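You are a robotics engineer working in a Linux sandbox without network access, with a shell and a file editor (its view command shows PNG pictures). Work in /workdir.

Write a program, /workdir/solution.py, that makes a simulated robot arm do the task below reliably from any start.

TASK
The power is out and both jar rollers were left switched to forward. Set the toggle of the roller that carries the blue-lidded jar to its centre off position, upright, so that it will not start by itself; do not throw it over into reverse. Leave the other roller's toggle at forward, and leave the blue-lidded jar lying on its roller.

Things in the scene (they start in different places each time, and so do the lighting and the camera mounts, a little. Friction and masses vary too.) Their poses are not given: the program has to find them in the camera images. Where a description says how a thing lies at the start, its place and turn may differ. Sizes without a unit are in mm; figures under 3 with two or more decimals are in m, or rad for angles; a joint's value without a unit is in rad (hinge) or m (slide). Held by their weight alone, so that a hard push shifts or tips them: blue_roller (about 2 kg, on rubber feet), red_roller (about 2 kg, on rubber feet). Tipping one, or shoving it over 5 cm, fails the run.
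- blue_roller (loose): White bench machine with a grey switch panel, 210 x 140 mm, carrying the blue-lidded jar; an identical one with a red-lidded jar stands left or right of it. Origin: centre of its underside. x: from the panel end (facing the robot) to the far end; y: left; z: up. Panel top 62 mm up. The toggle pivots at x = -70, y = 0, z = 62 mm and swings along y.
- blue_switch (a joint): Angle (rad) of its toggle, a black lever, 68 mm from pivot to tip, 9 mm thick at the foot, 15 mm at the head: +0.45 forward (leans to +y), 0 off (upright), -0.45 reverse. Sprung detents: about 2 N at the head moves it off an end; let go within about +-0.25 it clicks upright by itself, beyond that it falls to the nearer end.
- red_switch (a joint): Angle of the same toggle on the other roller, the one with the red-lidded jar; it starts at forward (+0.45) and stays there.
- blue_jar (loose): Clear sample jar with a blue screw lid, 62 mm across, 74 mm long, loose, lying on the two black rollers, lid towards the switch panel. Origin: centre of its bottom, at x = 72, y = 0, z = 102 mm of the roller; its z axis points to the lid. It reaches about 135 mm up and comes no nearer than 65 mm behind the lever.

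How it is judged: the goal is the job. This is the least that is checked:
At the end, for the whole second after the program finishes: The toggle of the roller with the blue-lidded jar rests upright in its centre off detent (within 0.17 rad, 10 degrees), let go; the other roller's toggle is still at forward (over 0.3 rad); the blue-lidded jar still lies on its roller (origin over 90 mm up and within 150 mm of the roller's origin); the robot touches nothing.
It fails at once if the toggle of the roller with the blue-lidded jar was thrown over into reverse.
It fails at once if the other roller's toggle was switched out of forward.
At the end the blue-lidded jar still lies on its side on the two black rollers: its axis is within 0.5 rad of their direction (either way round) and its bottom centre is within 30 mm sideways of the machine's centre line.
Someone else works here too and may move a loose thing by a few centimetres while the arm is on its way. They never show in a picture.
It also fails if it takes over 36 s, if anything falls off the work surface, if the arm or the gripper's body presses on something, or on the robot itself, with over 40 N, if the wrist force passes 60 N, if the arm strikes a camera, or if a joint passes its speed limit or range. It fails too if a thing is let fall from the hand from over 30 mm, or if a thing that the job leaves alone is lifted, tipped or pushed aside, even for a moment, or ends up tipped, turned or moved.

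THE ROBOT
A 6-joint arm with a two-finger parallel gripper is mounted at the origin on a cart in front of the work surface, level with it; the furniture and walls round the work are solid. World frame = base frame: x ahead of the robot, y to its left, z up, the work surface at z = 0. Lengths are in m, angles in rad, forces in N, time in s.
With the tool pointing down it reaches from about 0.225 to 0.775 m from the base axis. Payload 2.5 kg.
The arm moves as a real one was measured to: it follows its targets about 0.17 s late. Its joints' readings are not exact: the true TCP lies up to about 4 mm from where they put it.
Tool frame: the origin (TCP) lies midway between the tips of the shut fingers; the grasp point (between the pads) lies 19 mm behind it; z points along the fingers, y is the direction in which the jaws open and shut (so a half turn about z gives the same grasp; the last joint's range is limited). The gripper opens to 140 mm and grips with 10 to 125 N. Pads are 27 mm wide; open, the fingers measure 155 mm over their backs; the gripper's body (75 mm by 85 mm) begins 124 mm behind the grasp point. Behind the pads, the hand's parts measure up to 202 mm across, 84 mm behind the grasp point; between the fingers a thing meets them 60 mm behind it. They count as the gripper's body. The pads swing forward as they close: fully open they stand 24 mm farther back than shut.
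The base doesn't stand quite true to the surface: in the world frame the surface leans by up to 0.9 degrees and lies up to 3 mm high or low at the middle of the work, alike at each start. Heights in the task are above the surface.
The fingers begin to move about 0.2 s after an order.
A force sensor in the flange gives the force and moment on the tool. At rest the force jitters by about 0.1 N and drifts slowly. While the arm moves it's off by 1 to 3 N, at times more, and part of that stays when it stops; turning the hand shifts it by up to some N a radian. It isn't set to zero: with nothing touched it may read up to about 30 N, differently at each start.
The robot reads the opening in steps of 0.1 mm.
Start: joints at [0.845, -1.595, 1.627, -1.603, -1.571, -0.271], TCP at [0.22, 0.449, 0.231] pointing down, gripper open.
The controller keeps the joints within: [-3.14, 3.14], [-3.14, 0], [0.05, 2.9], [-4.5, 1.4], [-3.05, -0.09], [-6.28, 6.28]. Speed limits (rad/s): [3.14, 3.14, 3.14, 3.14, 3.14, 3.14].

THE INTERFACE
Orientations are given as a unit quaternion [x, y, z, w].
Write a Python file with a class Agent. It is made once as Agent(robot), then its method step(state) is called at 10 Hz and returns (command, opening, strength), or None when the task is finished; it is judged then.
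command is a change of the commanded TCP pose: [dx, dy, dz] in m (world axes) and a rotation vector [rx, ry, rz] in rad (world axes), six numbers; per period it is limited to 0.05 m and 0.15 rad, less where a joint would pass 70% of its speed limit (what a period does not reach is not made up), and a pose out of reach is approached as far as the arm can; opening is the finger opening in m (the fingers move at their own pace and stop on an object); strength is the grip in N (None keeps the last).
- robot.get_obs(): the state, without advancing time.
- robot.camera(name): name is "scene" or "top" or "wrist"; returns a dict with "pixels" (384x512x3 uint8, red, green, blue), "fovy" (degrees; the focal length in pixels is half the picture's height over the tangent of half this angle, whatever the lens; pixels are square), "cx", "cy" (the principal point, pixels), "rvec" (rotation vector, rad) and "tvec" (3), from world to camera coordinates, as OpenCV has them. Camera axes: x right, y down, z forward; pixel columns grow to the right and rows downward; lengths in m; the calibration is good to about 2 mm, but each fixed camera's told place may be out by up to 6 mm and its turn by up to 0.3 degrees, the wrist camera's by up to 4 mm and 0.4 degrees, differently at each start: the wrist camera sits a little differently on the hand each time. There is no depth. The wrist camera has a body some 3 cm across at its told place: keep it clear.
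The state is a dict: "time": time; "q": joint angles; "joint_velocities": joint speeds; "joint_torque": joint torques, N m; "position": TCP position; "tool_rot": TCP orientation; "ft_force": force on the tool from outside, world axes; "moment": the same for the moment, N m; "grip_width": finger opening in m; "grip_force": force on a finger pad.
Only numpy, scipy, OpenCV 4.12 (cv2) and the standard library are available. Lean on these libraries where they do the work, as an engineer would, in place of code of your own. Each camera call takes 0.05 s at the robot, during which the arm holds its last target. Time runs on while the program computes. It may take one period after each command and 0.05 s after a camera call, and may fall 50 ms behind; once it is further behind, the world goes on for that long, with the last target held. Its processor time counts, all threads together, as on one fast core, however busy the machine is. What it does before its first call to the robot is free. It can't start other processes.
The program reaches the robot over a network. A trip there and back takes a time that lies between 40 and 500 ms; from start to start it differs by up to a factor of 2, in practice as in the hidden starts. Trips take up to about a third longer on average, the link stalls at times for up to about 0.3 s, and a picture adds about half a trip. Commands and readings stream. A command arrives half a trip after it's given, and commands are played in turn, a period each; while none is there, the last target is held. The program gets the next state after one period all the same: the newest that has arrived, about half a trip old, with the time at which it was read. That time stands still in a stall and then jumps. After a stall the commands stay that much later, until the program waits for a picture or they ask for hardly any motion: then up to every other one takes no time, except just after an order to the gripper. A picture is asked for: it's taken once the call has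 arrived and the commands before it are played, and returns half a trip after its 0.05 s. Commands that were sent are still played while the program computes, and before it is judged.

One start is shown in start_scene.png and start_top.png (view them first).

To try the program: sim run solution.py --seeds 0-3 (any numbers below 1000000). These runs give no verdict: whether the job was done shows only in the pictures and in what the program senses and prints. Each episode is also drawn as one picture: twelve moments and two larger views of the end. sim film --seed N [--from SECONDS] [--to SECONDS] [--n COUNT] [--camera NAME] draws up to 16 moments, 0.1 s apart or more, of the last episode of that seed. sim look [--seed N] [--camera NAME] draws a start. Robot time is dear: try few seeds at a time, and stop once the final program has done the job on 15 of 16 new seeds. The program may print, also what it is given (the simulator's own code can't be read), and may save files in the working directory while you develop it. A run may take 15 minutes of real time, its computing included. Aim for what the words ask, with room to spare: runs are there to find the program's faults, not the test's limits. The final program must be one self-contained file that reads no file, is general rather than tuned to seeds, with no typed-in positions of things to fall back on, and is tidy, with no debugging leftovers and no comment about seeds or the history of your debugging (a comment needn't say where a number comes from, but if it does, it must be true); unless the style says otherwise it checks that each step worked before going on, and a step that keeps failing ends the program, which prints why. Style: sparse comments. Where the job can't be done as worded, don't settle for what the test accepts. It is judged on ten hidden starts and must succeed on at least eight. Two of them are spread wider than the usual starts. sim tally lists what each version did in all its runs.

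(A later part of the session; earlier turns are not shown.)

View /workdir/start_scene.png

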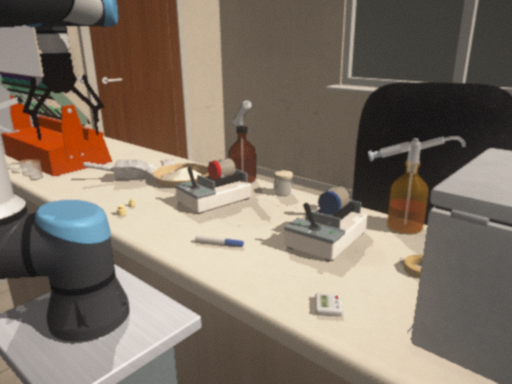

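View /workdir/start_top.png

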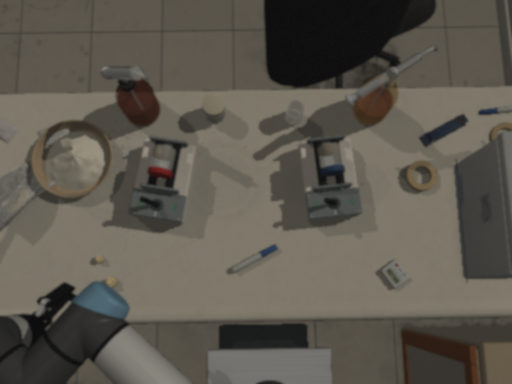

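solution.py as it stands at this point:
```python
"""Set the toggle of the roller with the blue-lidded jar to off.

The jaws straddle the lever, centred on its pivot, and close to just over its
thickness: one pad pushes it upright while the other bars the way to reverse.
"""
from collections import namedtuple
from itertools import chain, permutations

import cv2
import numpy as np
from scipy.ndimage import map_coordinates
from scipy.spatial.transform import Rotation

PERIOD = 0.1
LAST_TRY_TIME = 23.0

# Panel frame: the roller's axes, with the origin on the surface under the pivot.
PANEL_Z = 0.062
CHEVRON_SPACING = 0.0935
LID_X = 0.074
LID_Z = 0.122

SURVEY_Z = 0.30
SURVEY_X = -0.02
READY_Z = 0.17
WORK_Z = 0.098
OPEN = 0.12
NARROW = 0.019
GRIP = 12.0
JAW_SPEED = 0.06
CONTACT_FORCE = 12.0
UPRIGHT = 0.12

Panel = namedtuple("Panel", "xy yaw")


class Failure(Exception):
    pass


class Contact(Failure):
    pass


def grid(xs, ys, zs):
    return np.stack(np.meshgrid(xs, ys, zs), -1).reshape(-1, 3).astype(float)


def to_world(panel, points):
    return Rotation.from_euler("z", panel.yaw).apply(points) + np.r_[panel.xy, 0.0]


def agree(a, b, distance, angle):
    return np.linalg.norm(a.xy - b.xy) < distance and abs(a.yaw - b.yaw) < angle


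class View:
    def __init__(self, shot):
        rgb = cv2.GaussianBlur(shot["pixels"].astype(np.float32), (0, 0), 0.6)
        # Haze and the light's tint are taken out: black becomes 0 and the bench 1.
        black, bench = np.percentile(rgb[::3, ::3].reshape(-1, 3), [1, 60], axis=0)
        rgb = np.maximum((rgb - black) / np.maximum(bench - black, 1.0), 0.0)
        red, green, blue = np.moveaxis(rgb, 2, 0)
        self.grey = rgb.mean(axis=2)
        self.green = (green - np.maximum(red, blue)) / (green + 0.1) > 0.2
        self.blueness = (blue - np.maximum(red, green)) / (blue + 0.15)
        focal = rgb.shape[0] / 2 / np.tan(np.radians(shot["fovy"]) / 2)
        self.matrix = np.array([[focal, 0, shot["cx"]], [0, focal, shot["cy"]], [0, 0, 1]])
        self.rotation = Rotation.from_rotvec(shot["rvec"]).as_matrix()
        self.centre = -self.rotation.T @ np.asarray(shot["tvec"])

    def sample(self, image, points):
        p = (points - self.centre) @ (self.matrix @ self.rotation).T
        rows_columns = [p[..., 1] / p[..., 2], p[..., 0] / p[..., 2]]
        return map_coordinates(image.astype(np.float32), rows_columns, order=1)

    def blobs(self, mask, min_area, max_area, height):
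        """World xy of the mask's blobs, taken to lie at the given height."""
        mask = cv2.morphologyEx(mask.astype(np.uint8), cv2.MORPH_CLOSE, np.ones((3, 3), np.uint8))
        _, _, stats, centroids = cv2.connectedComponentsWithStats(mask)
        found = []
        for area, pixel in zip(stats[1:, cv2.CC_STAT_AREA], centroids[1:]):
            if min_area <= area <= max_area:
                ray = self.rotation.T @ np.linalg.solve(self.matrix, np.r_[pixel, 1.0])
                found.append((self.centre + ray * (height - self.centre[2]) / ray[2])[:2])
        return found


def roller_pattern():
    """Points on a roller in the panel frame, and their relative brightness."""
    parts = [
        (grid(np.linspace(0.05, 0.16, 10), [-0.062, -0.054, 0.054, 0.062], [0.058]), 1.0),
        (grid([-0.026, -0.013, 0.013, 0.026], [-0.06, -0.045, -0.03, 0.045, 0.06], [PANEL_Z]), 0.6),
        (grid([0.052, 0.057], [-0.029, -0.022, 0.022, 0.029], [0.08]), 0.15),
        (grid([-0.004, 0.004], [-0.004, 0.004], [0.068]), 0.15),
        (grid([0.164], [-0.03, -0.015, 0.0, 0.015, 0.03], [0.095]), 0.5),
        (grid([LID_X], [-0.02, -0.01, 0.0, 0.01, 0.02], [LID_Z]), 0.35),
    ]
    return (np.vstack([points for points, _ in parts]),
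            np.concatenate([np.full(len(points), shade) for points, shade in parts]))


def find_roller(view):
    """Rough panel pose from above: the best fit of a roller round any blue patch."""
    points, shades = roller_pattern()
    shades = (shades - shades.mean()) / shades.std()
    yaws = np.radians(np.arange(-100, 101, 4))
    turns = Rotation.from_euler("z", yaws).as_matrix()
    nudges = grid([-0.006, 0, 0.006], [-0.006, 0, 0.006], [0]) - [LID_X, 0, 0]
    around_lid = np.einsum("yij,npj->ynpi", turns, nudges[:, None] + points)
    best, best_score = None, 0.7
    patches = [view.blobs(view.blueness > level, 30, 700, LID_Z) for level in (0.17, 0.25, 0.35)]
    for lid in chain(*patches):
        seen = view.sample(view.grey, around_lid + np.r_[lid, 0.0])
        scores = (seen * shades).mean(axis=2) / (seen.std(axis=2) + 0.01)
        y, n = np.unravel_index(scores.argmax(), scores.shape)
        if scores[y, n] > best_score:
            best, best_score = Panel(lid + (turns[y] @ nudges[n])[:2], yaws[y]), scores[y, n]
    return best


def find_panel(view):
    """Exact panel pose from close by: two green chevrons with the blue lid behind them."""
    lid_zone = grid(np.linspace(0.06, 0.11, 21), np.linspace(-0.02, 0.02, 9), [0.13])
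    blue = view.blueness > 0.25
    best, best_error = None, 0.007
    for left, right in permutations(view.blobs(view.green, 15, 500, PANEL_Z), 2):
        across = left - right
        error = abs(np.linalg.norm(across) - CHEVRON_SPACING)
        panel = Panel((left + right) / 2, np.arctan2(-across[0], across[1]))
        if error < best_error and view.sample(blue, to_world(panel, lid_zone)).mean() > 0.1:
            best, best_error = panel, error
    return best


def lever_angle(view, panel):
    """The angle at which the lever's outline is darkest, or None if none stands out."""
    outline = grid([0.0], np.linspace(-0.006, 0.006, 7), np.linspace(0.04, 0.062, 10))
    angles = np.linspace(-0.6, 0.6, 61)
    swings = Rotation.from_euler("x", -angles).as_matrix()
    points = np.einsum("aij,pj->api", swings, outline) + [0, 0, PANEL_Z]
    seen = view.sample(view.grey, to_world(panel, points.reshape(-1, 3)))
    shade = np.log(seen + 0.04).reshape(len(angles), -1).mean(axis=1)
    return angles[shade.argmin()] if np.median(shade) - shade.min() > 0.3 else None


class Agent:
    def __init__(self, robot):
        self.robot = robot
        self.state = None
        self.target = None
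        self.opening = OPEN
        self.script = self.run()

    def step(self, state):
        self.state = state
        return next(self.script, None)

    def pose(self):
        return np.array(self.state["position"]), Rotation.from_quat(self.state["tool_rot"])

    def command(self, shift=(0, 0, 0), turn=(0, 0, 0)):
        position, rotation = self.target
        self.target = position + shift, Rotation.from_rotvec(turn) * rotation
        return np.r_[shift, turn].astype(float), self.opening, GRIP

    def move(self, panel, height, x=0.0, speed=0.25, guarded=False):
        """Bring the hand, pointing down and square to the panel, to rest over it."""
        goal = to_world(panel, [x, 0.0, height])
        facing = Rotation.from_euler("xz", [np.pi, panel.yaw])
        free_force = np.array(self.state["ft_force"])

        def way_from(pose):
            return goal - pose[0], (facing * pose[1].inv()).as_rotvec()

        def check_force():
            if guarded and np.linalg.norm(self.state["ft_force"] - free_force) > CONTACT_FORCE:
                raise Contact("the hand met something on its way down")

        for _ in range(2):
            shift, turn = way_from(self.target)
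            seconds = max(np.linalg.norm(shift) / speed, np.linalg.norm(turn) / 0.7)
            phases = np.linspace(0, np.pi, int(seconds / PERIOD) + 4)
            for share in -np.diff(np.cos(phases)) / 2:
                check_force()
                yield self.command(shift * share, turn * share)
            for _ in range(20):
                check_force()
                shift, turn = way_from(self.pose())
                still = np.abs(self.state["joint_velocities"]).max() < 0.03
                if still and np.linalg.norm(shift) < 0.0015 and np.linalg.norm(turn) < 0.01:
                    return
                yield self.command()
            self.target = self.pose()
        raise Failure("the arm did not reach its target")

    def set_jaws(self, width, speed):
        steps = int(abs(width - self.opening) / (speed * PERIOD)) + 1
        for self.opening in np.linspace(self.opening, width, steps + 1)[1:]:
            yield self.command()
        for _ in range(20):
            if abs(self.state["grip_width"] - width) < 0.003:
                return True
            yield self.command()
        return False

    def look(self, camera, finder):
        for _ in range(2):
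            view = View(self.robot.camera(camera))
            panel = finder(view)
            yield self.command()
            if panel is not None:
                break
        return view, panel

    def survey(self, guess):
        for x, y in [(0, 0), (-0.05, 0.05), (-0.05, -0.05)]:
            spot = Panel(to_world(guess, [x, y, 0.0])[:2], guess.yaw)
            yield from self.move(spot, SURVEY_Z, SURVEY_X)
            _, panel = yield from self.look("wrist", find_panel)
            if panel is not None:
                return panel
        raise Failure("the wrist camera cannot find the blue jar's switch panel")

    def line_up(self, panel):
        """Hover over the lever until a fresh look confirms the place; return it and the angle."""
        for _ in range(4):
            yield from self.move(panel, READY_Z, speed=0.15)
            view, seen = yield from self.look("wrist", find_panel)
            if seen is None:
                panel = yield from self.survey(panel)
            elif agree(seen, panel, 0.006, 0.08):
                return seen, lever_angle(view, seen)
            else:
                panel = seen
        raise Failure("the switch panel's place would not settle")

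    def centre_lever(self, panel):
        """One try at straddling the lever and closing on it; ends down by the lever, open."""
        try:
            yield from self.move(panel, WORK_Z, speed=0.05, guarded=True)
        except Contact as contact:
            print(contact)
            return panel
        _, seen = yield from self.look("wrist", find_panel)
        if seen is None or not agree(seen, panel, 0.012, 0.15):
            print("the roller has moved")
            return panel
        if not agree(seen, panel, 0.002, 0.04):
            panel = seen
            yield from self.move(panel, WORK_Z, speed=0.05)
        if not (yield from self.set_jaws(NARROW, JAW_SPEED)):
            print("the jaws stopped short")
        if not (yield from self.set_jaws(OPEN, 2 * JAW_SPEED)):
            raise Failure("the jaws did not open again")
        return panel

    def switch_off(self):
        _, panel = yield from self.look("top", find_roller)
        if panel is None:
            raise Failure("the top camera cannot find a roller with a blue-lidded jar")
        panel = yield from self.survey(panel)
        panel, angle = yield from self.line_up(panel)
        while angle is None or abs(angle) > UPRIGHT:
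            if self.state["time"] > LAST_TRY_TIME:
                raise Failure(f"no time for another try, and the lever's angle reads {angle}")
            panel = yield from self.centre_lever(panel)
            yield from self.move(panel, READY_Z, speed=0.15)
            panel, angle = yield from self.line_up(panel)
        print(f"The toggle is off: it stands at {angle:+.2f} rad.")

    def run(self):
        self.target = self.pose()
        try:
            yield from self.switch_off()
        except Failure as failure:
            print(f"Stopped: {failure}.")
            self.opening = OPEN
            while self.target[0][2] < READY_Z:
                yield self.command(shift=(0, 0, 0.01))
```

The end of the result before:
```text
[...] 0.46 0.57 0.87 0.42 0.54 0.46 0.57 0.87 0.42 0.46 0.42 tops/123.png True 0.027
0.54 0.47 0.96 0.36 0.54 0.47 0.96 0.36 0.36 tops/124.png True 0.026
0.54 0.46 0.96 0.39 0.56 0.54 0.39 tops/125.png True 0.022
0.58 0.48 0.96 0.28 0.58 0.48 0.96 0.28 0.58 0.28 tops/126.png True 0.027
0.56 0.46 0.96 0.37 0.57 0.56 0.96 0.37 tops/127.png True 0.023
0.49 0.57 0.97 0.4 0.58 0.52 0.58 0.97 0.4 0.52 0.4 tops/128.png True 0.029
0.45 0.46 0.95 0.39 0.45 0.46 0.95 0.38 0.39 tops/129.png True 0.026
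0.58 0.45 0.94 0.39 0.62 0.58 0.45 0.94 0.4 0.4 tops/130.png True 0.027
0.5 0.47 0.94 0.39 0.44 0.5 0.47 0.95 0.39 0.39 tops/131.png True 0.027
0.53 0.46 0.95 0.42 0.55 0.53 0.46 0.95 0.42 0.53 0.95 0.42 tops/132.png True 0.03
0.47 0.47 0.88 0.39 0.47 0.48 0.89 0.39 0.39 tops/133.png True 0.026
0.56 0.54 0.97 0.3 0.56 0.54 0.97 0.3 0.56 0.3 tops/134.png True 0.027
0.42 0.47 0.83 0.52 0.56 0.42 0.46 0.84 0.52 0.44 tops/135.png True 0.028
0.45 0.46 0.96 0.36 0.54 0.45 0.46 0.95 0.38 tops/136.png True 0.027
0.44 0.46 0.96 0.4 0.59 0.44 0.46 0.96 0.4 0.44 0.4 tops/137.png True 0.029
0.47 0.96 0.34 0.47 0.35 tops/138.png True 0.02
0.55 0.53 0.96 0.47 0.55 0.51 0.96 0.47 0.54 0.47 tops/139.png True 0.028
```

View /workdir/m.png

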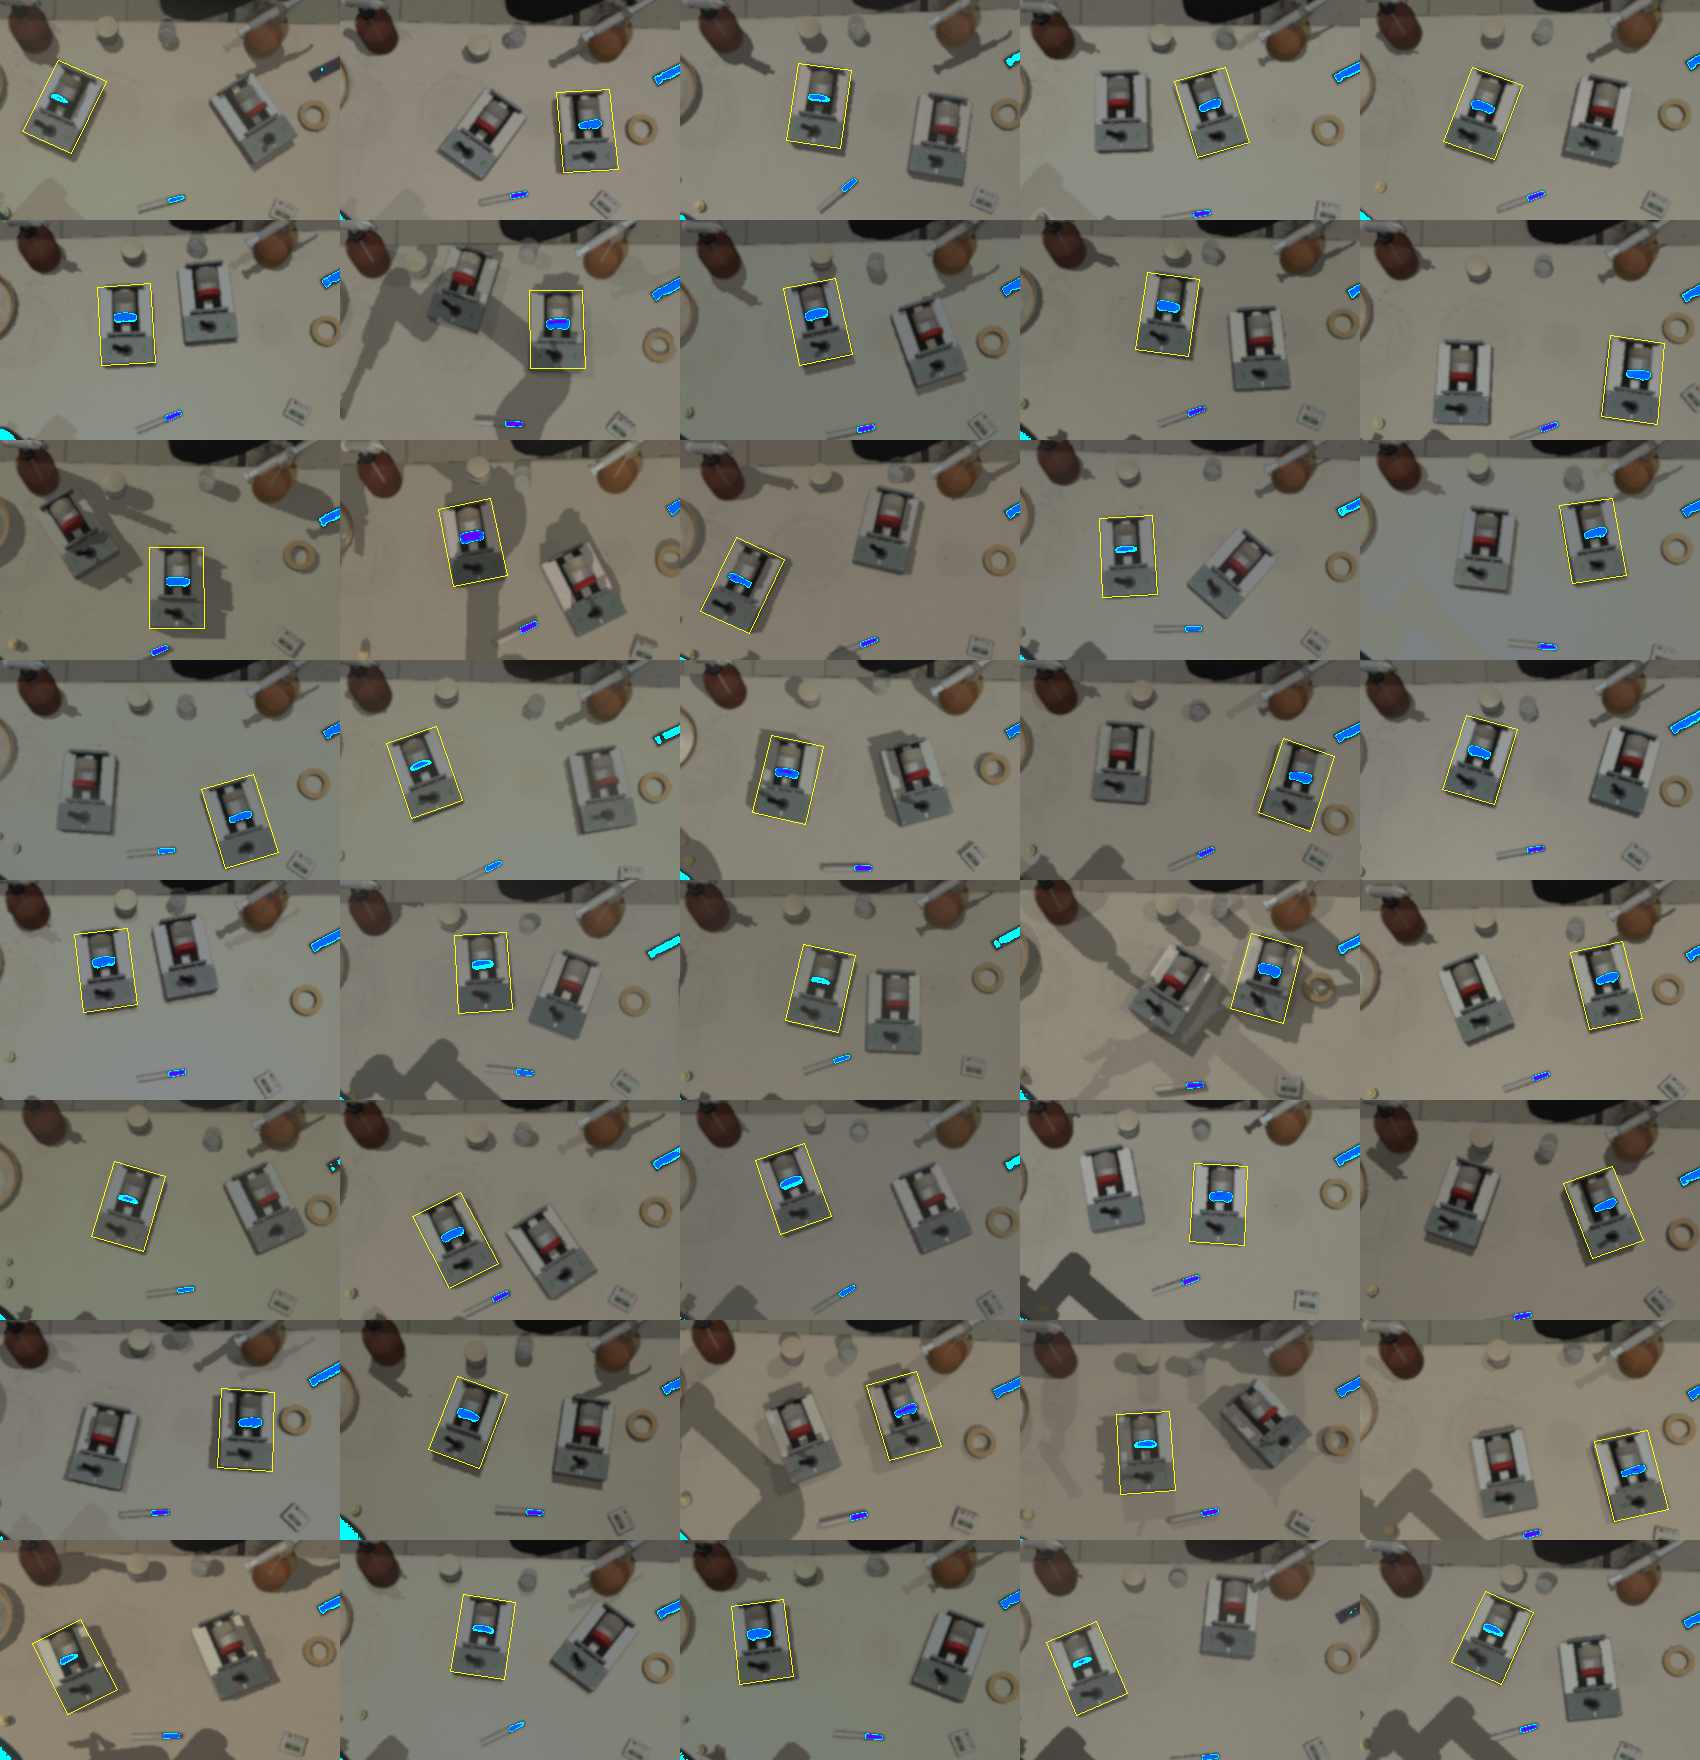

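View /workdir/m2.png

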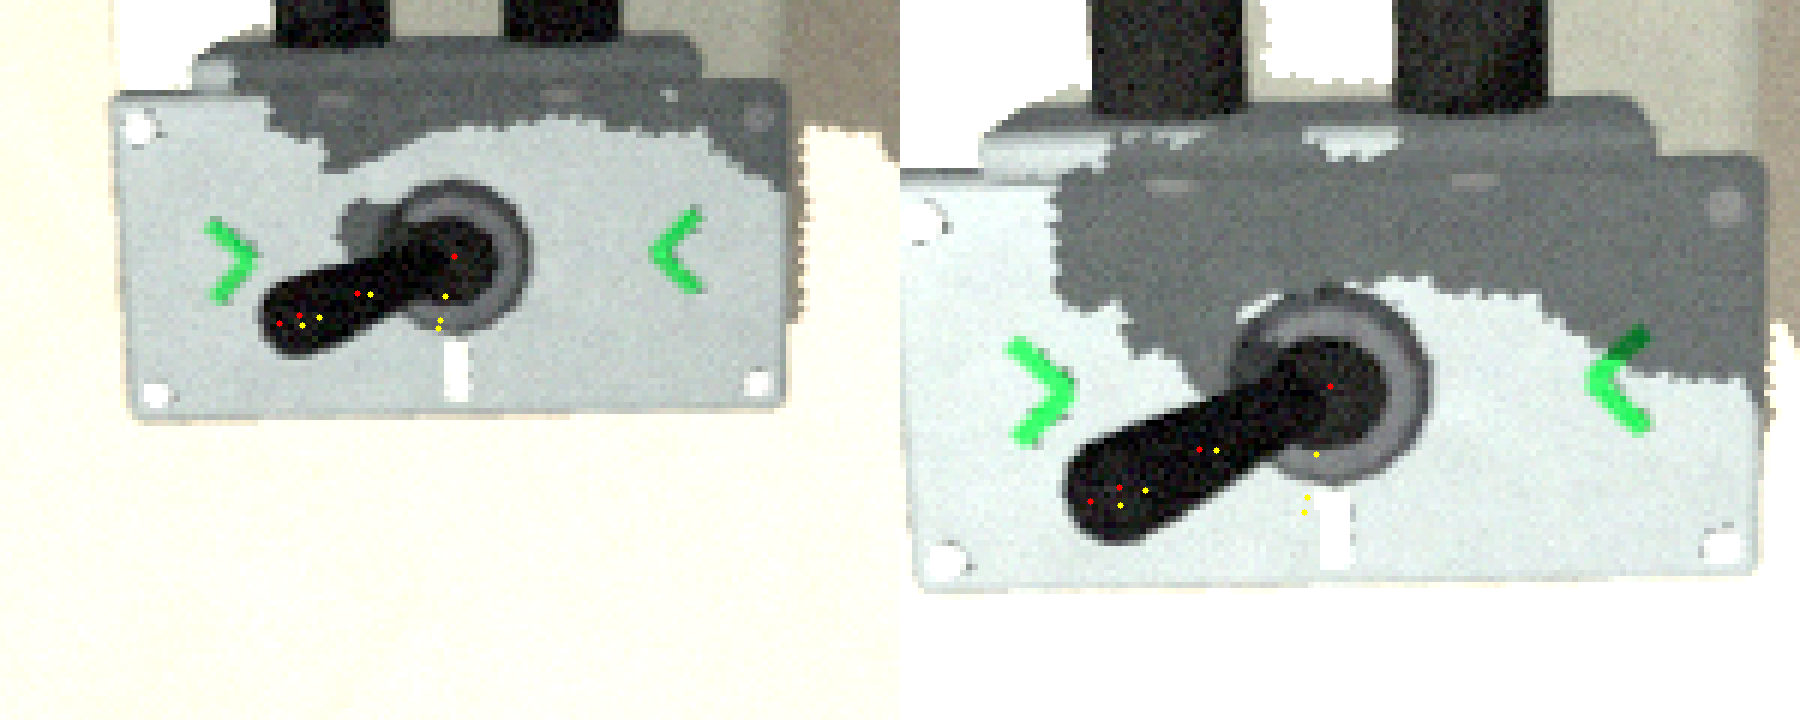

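```bash
cd /workdir; python3 - <<'E'
s=open('solution.py').read()
s=s.replace("(0.17, 0.25, 0.35)","(0.12, 0.18, 0.27)").replace("view.blueness > 0.25","view.blueness > 0.17")
s=s.replace("def find_panel(view):","def find_panel(view, guess):")
s=s.replace("""        if error < best_error and view.sample(blue, to_world(panel, lid_zone)).mean() > 0.1:
""","""        if (error < best_error and agree(panel, guess, 0.1, 0.8)
                and view.sample(blue, to_world(panel, lid_zone)).mean() > 0.1):
""")
s=s.replace("""lever's outline is darkest""","""lever's head is darkest""")
s=s.replace("""    outline = grid([0.0], np.linspace(-0.006, 0.006, 7), np.linspace(0.04, 0.062, 10))
""","""    disc = grid(np.linspace(-0.007, 0.007, 11), np.linspace(-0.007, 0.007, 11), [0.0])
    head = disc[np.linalg.norm(disc, axis=1) < 0.0072] + [0, 0, 0.061]
""").replace("swings, outline","swings, head")
s=s.replace("def look(self, camera, finder):","def look(self, camera, finder, *hints):").replace("finder(view)","finder(view, *hints)")
s=s.replace('_, panel = yield from self.look("wrist", find_panel)','_, panel = yield from self.look("wrist", find_panel, guess)').replace('seen = yield from self.look("wrist", find_panel)','seen = yield from self.look("wrist", find_panel, panel)')
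open('solution.py','w').write(s)
E
cat > log_tail.py <<'E'


import pickle, time as _t
_Base = Agent
class Agent(_Base):
    def __init__(self, robot):
        super().__init__(robot); self.log=[]; self.tr=[]; cam=robot.camera; me=self
        class Rb:
            def camera(s,n):
                c=cam(n); me.log.append((n,me.state,c)); return c
        self.robot=Rb()
    def look(self,camera,finder,*h):
        v,p=yield from super().look(camera,finder,*h)
        print(f"t={self.state['time']:.1f} {camera} z={self.state['position'][2]:.3f}", p and (p.xy.round(4).tolist(),round(float(p.yaw),3)), p and camera=='wrist' and lever_angle(v,p))
        return v,p
    def set_jaws(self,w,s):
        r=yield from super().set_jaws(w,s)
        print('jaws',round(self.state['grip_width'],4),self.state['grip_force'],self.state['ft_force'].round(1))
        if w<.05: self.robot.camera('wrist')
        return r
    def step(self,st):
        self.tr.append(st); r=super().step(st)
        if r is None: pickle.dump((self.log,self.tr),open(f'd/run_{_t.time():.3f}.pkl','wb'))
        return r
E
cat > show.py <<'E'
import glob,pickle,sys,cv2,numpy as np
rows=[]
for f in sorted(glob.glob('d/run_*'))[-int(sys.argv[1]):]:
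    L=[c['pixels'][:330,80:400,::-1] for n,s,c in pickle.load(open(f,'rb'))[0] if n=='wrist']
    L=L[:1]+L[1:][-4:]; rows.append(np.hstack(L+[L[0]*0]*(5-len(L))))
cv2.imwrite('m.png',np.vstack(rows))
E
cat solution.py log_tail.py > dev.py; for s in 100 111 122; do sim run dev.py --seeds $s; done; python3 show.py 3
```

View /workdir/m.png

```text
seed 100: ran (13.75 s)
  peaks (forces smoothed over 0.04 s; joint_speed as a share of its limit): {'wrist_N': 8.9, 'joint_speed': 0.19}
  printed:
    t=0.2 top z=0.231 ([0.5251, 0.2607], -0.419) False
    t=3.3 wrist z=0.300 ([0.5196, 0.2775], -0.413) None
    t=5.1 wrist z=0.170 ([0.5189, 0.2776], -0.413) 0.42000000000000004
    t=7.3 wrist z=0.098 ([0.519, 0.2776], -0.414) 0.44000000000000006
    jaws 0.019 0.0 [ 4.3 -6.8 -3.9]
    jaws 0.12 0.0 [ 4.5 -6.4 -3.8]
    t=12.3 wrist z=0.170 ([0.519, 0.2776], -0.411) 0.0
    The toggle is off: it stands at +0.00 rad.
seed 100 drawn, picture: /workdir/pics/film_3_100.png
1 run
seed 111: ran (13.23 s)
  peaks (forces smoothed over 0.04 s; joint_speed as a share of its limit): {'wrist_N': 7.35, 'joint_speed': 0.24}
  printed:
    t=0.2 top z=0.231 ([0.5444, 0.0762], 0.14) False
    t=3.0 wrist z=0.300 ([0.5392, 0.0849], 0.153) 0.44000000000000006
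    t=4.8 wrist z=0.170 ([0.5386, 0.0842], 0.146) 0.42000000000000004
    t=6.9 wrist z=0.098 ([0.5382, 0.0839], 0.153) 0.44000000000000006
    jaws 0.021 0.0 [ 2.2 -5.6  0.5]
    jaws 0.12 0.0 [ 2.3 -5.2  0.4]
    t=11.9 wrist z=0.170 ([0.5386, 0.0841], 0.15) 0.0
    The toggle is off: it stands at +0.00 rad.
seed 111 drawn, picture: /workdir/pics/film_4_111.png
1 run
seed 122: ran (13.37 s)
  peaks (forces smoothed over 0.04 s; joint_speed as a share of its limit): {'wrist_N': 7.85, 'joint_speed': 0.24}
  printed:
    t=0.2 top z=0.231 ([0.503, 0.057], -0.279) False
    t=3.0 wrist z=0.300 ([0.5032, 0.063], -0.26) 0.4
    t=4.8 wrist z=0.170 ([0.5032, 0.0625], -0.267) 0.42000000000000004
    t=6.9 wrist z=0.098 ([0.5029, 0.0622], -0.259) 0.44000000000000006
    jaws 0.019 0.0 [-2.3  2.8 -1.1]
    jaws 0.12 0.0 [-1.8  2.6 -1.1]
    t=12.0 wrist z=0.170 ([0.5032, 0.0624], -0.266) 0.0
    The toggle is off: it stands at +0.00 rad.
seed 122 drawn, picture: /workdir/pics/film_5_122.png
1 run
```

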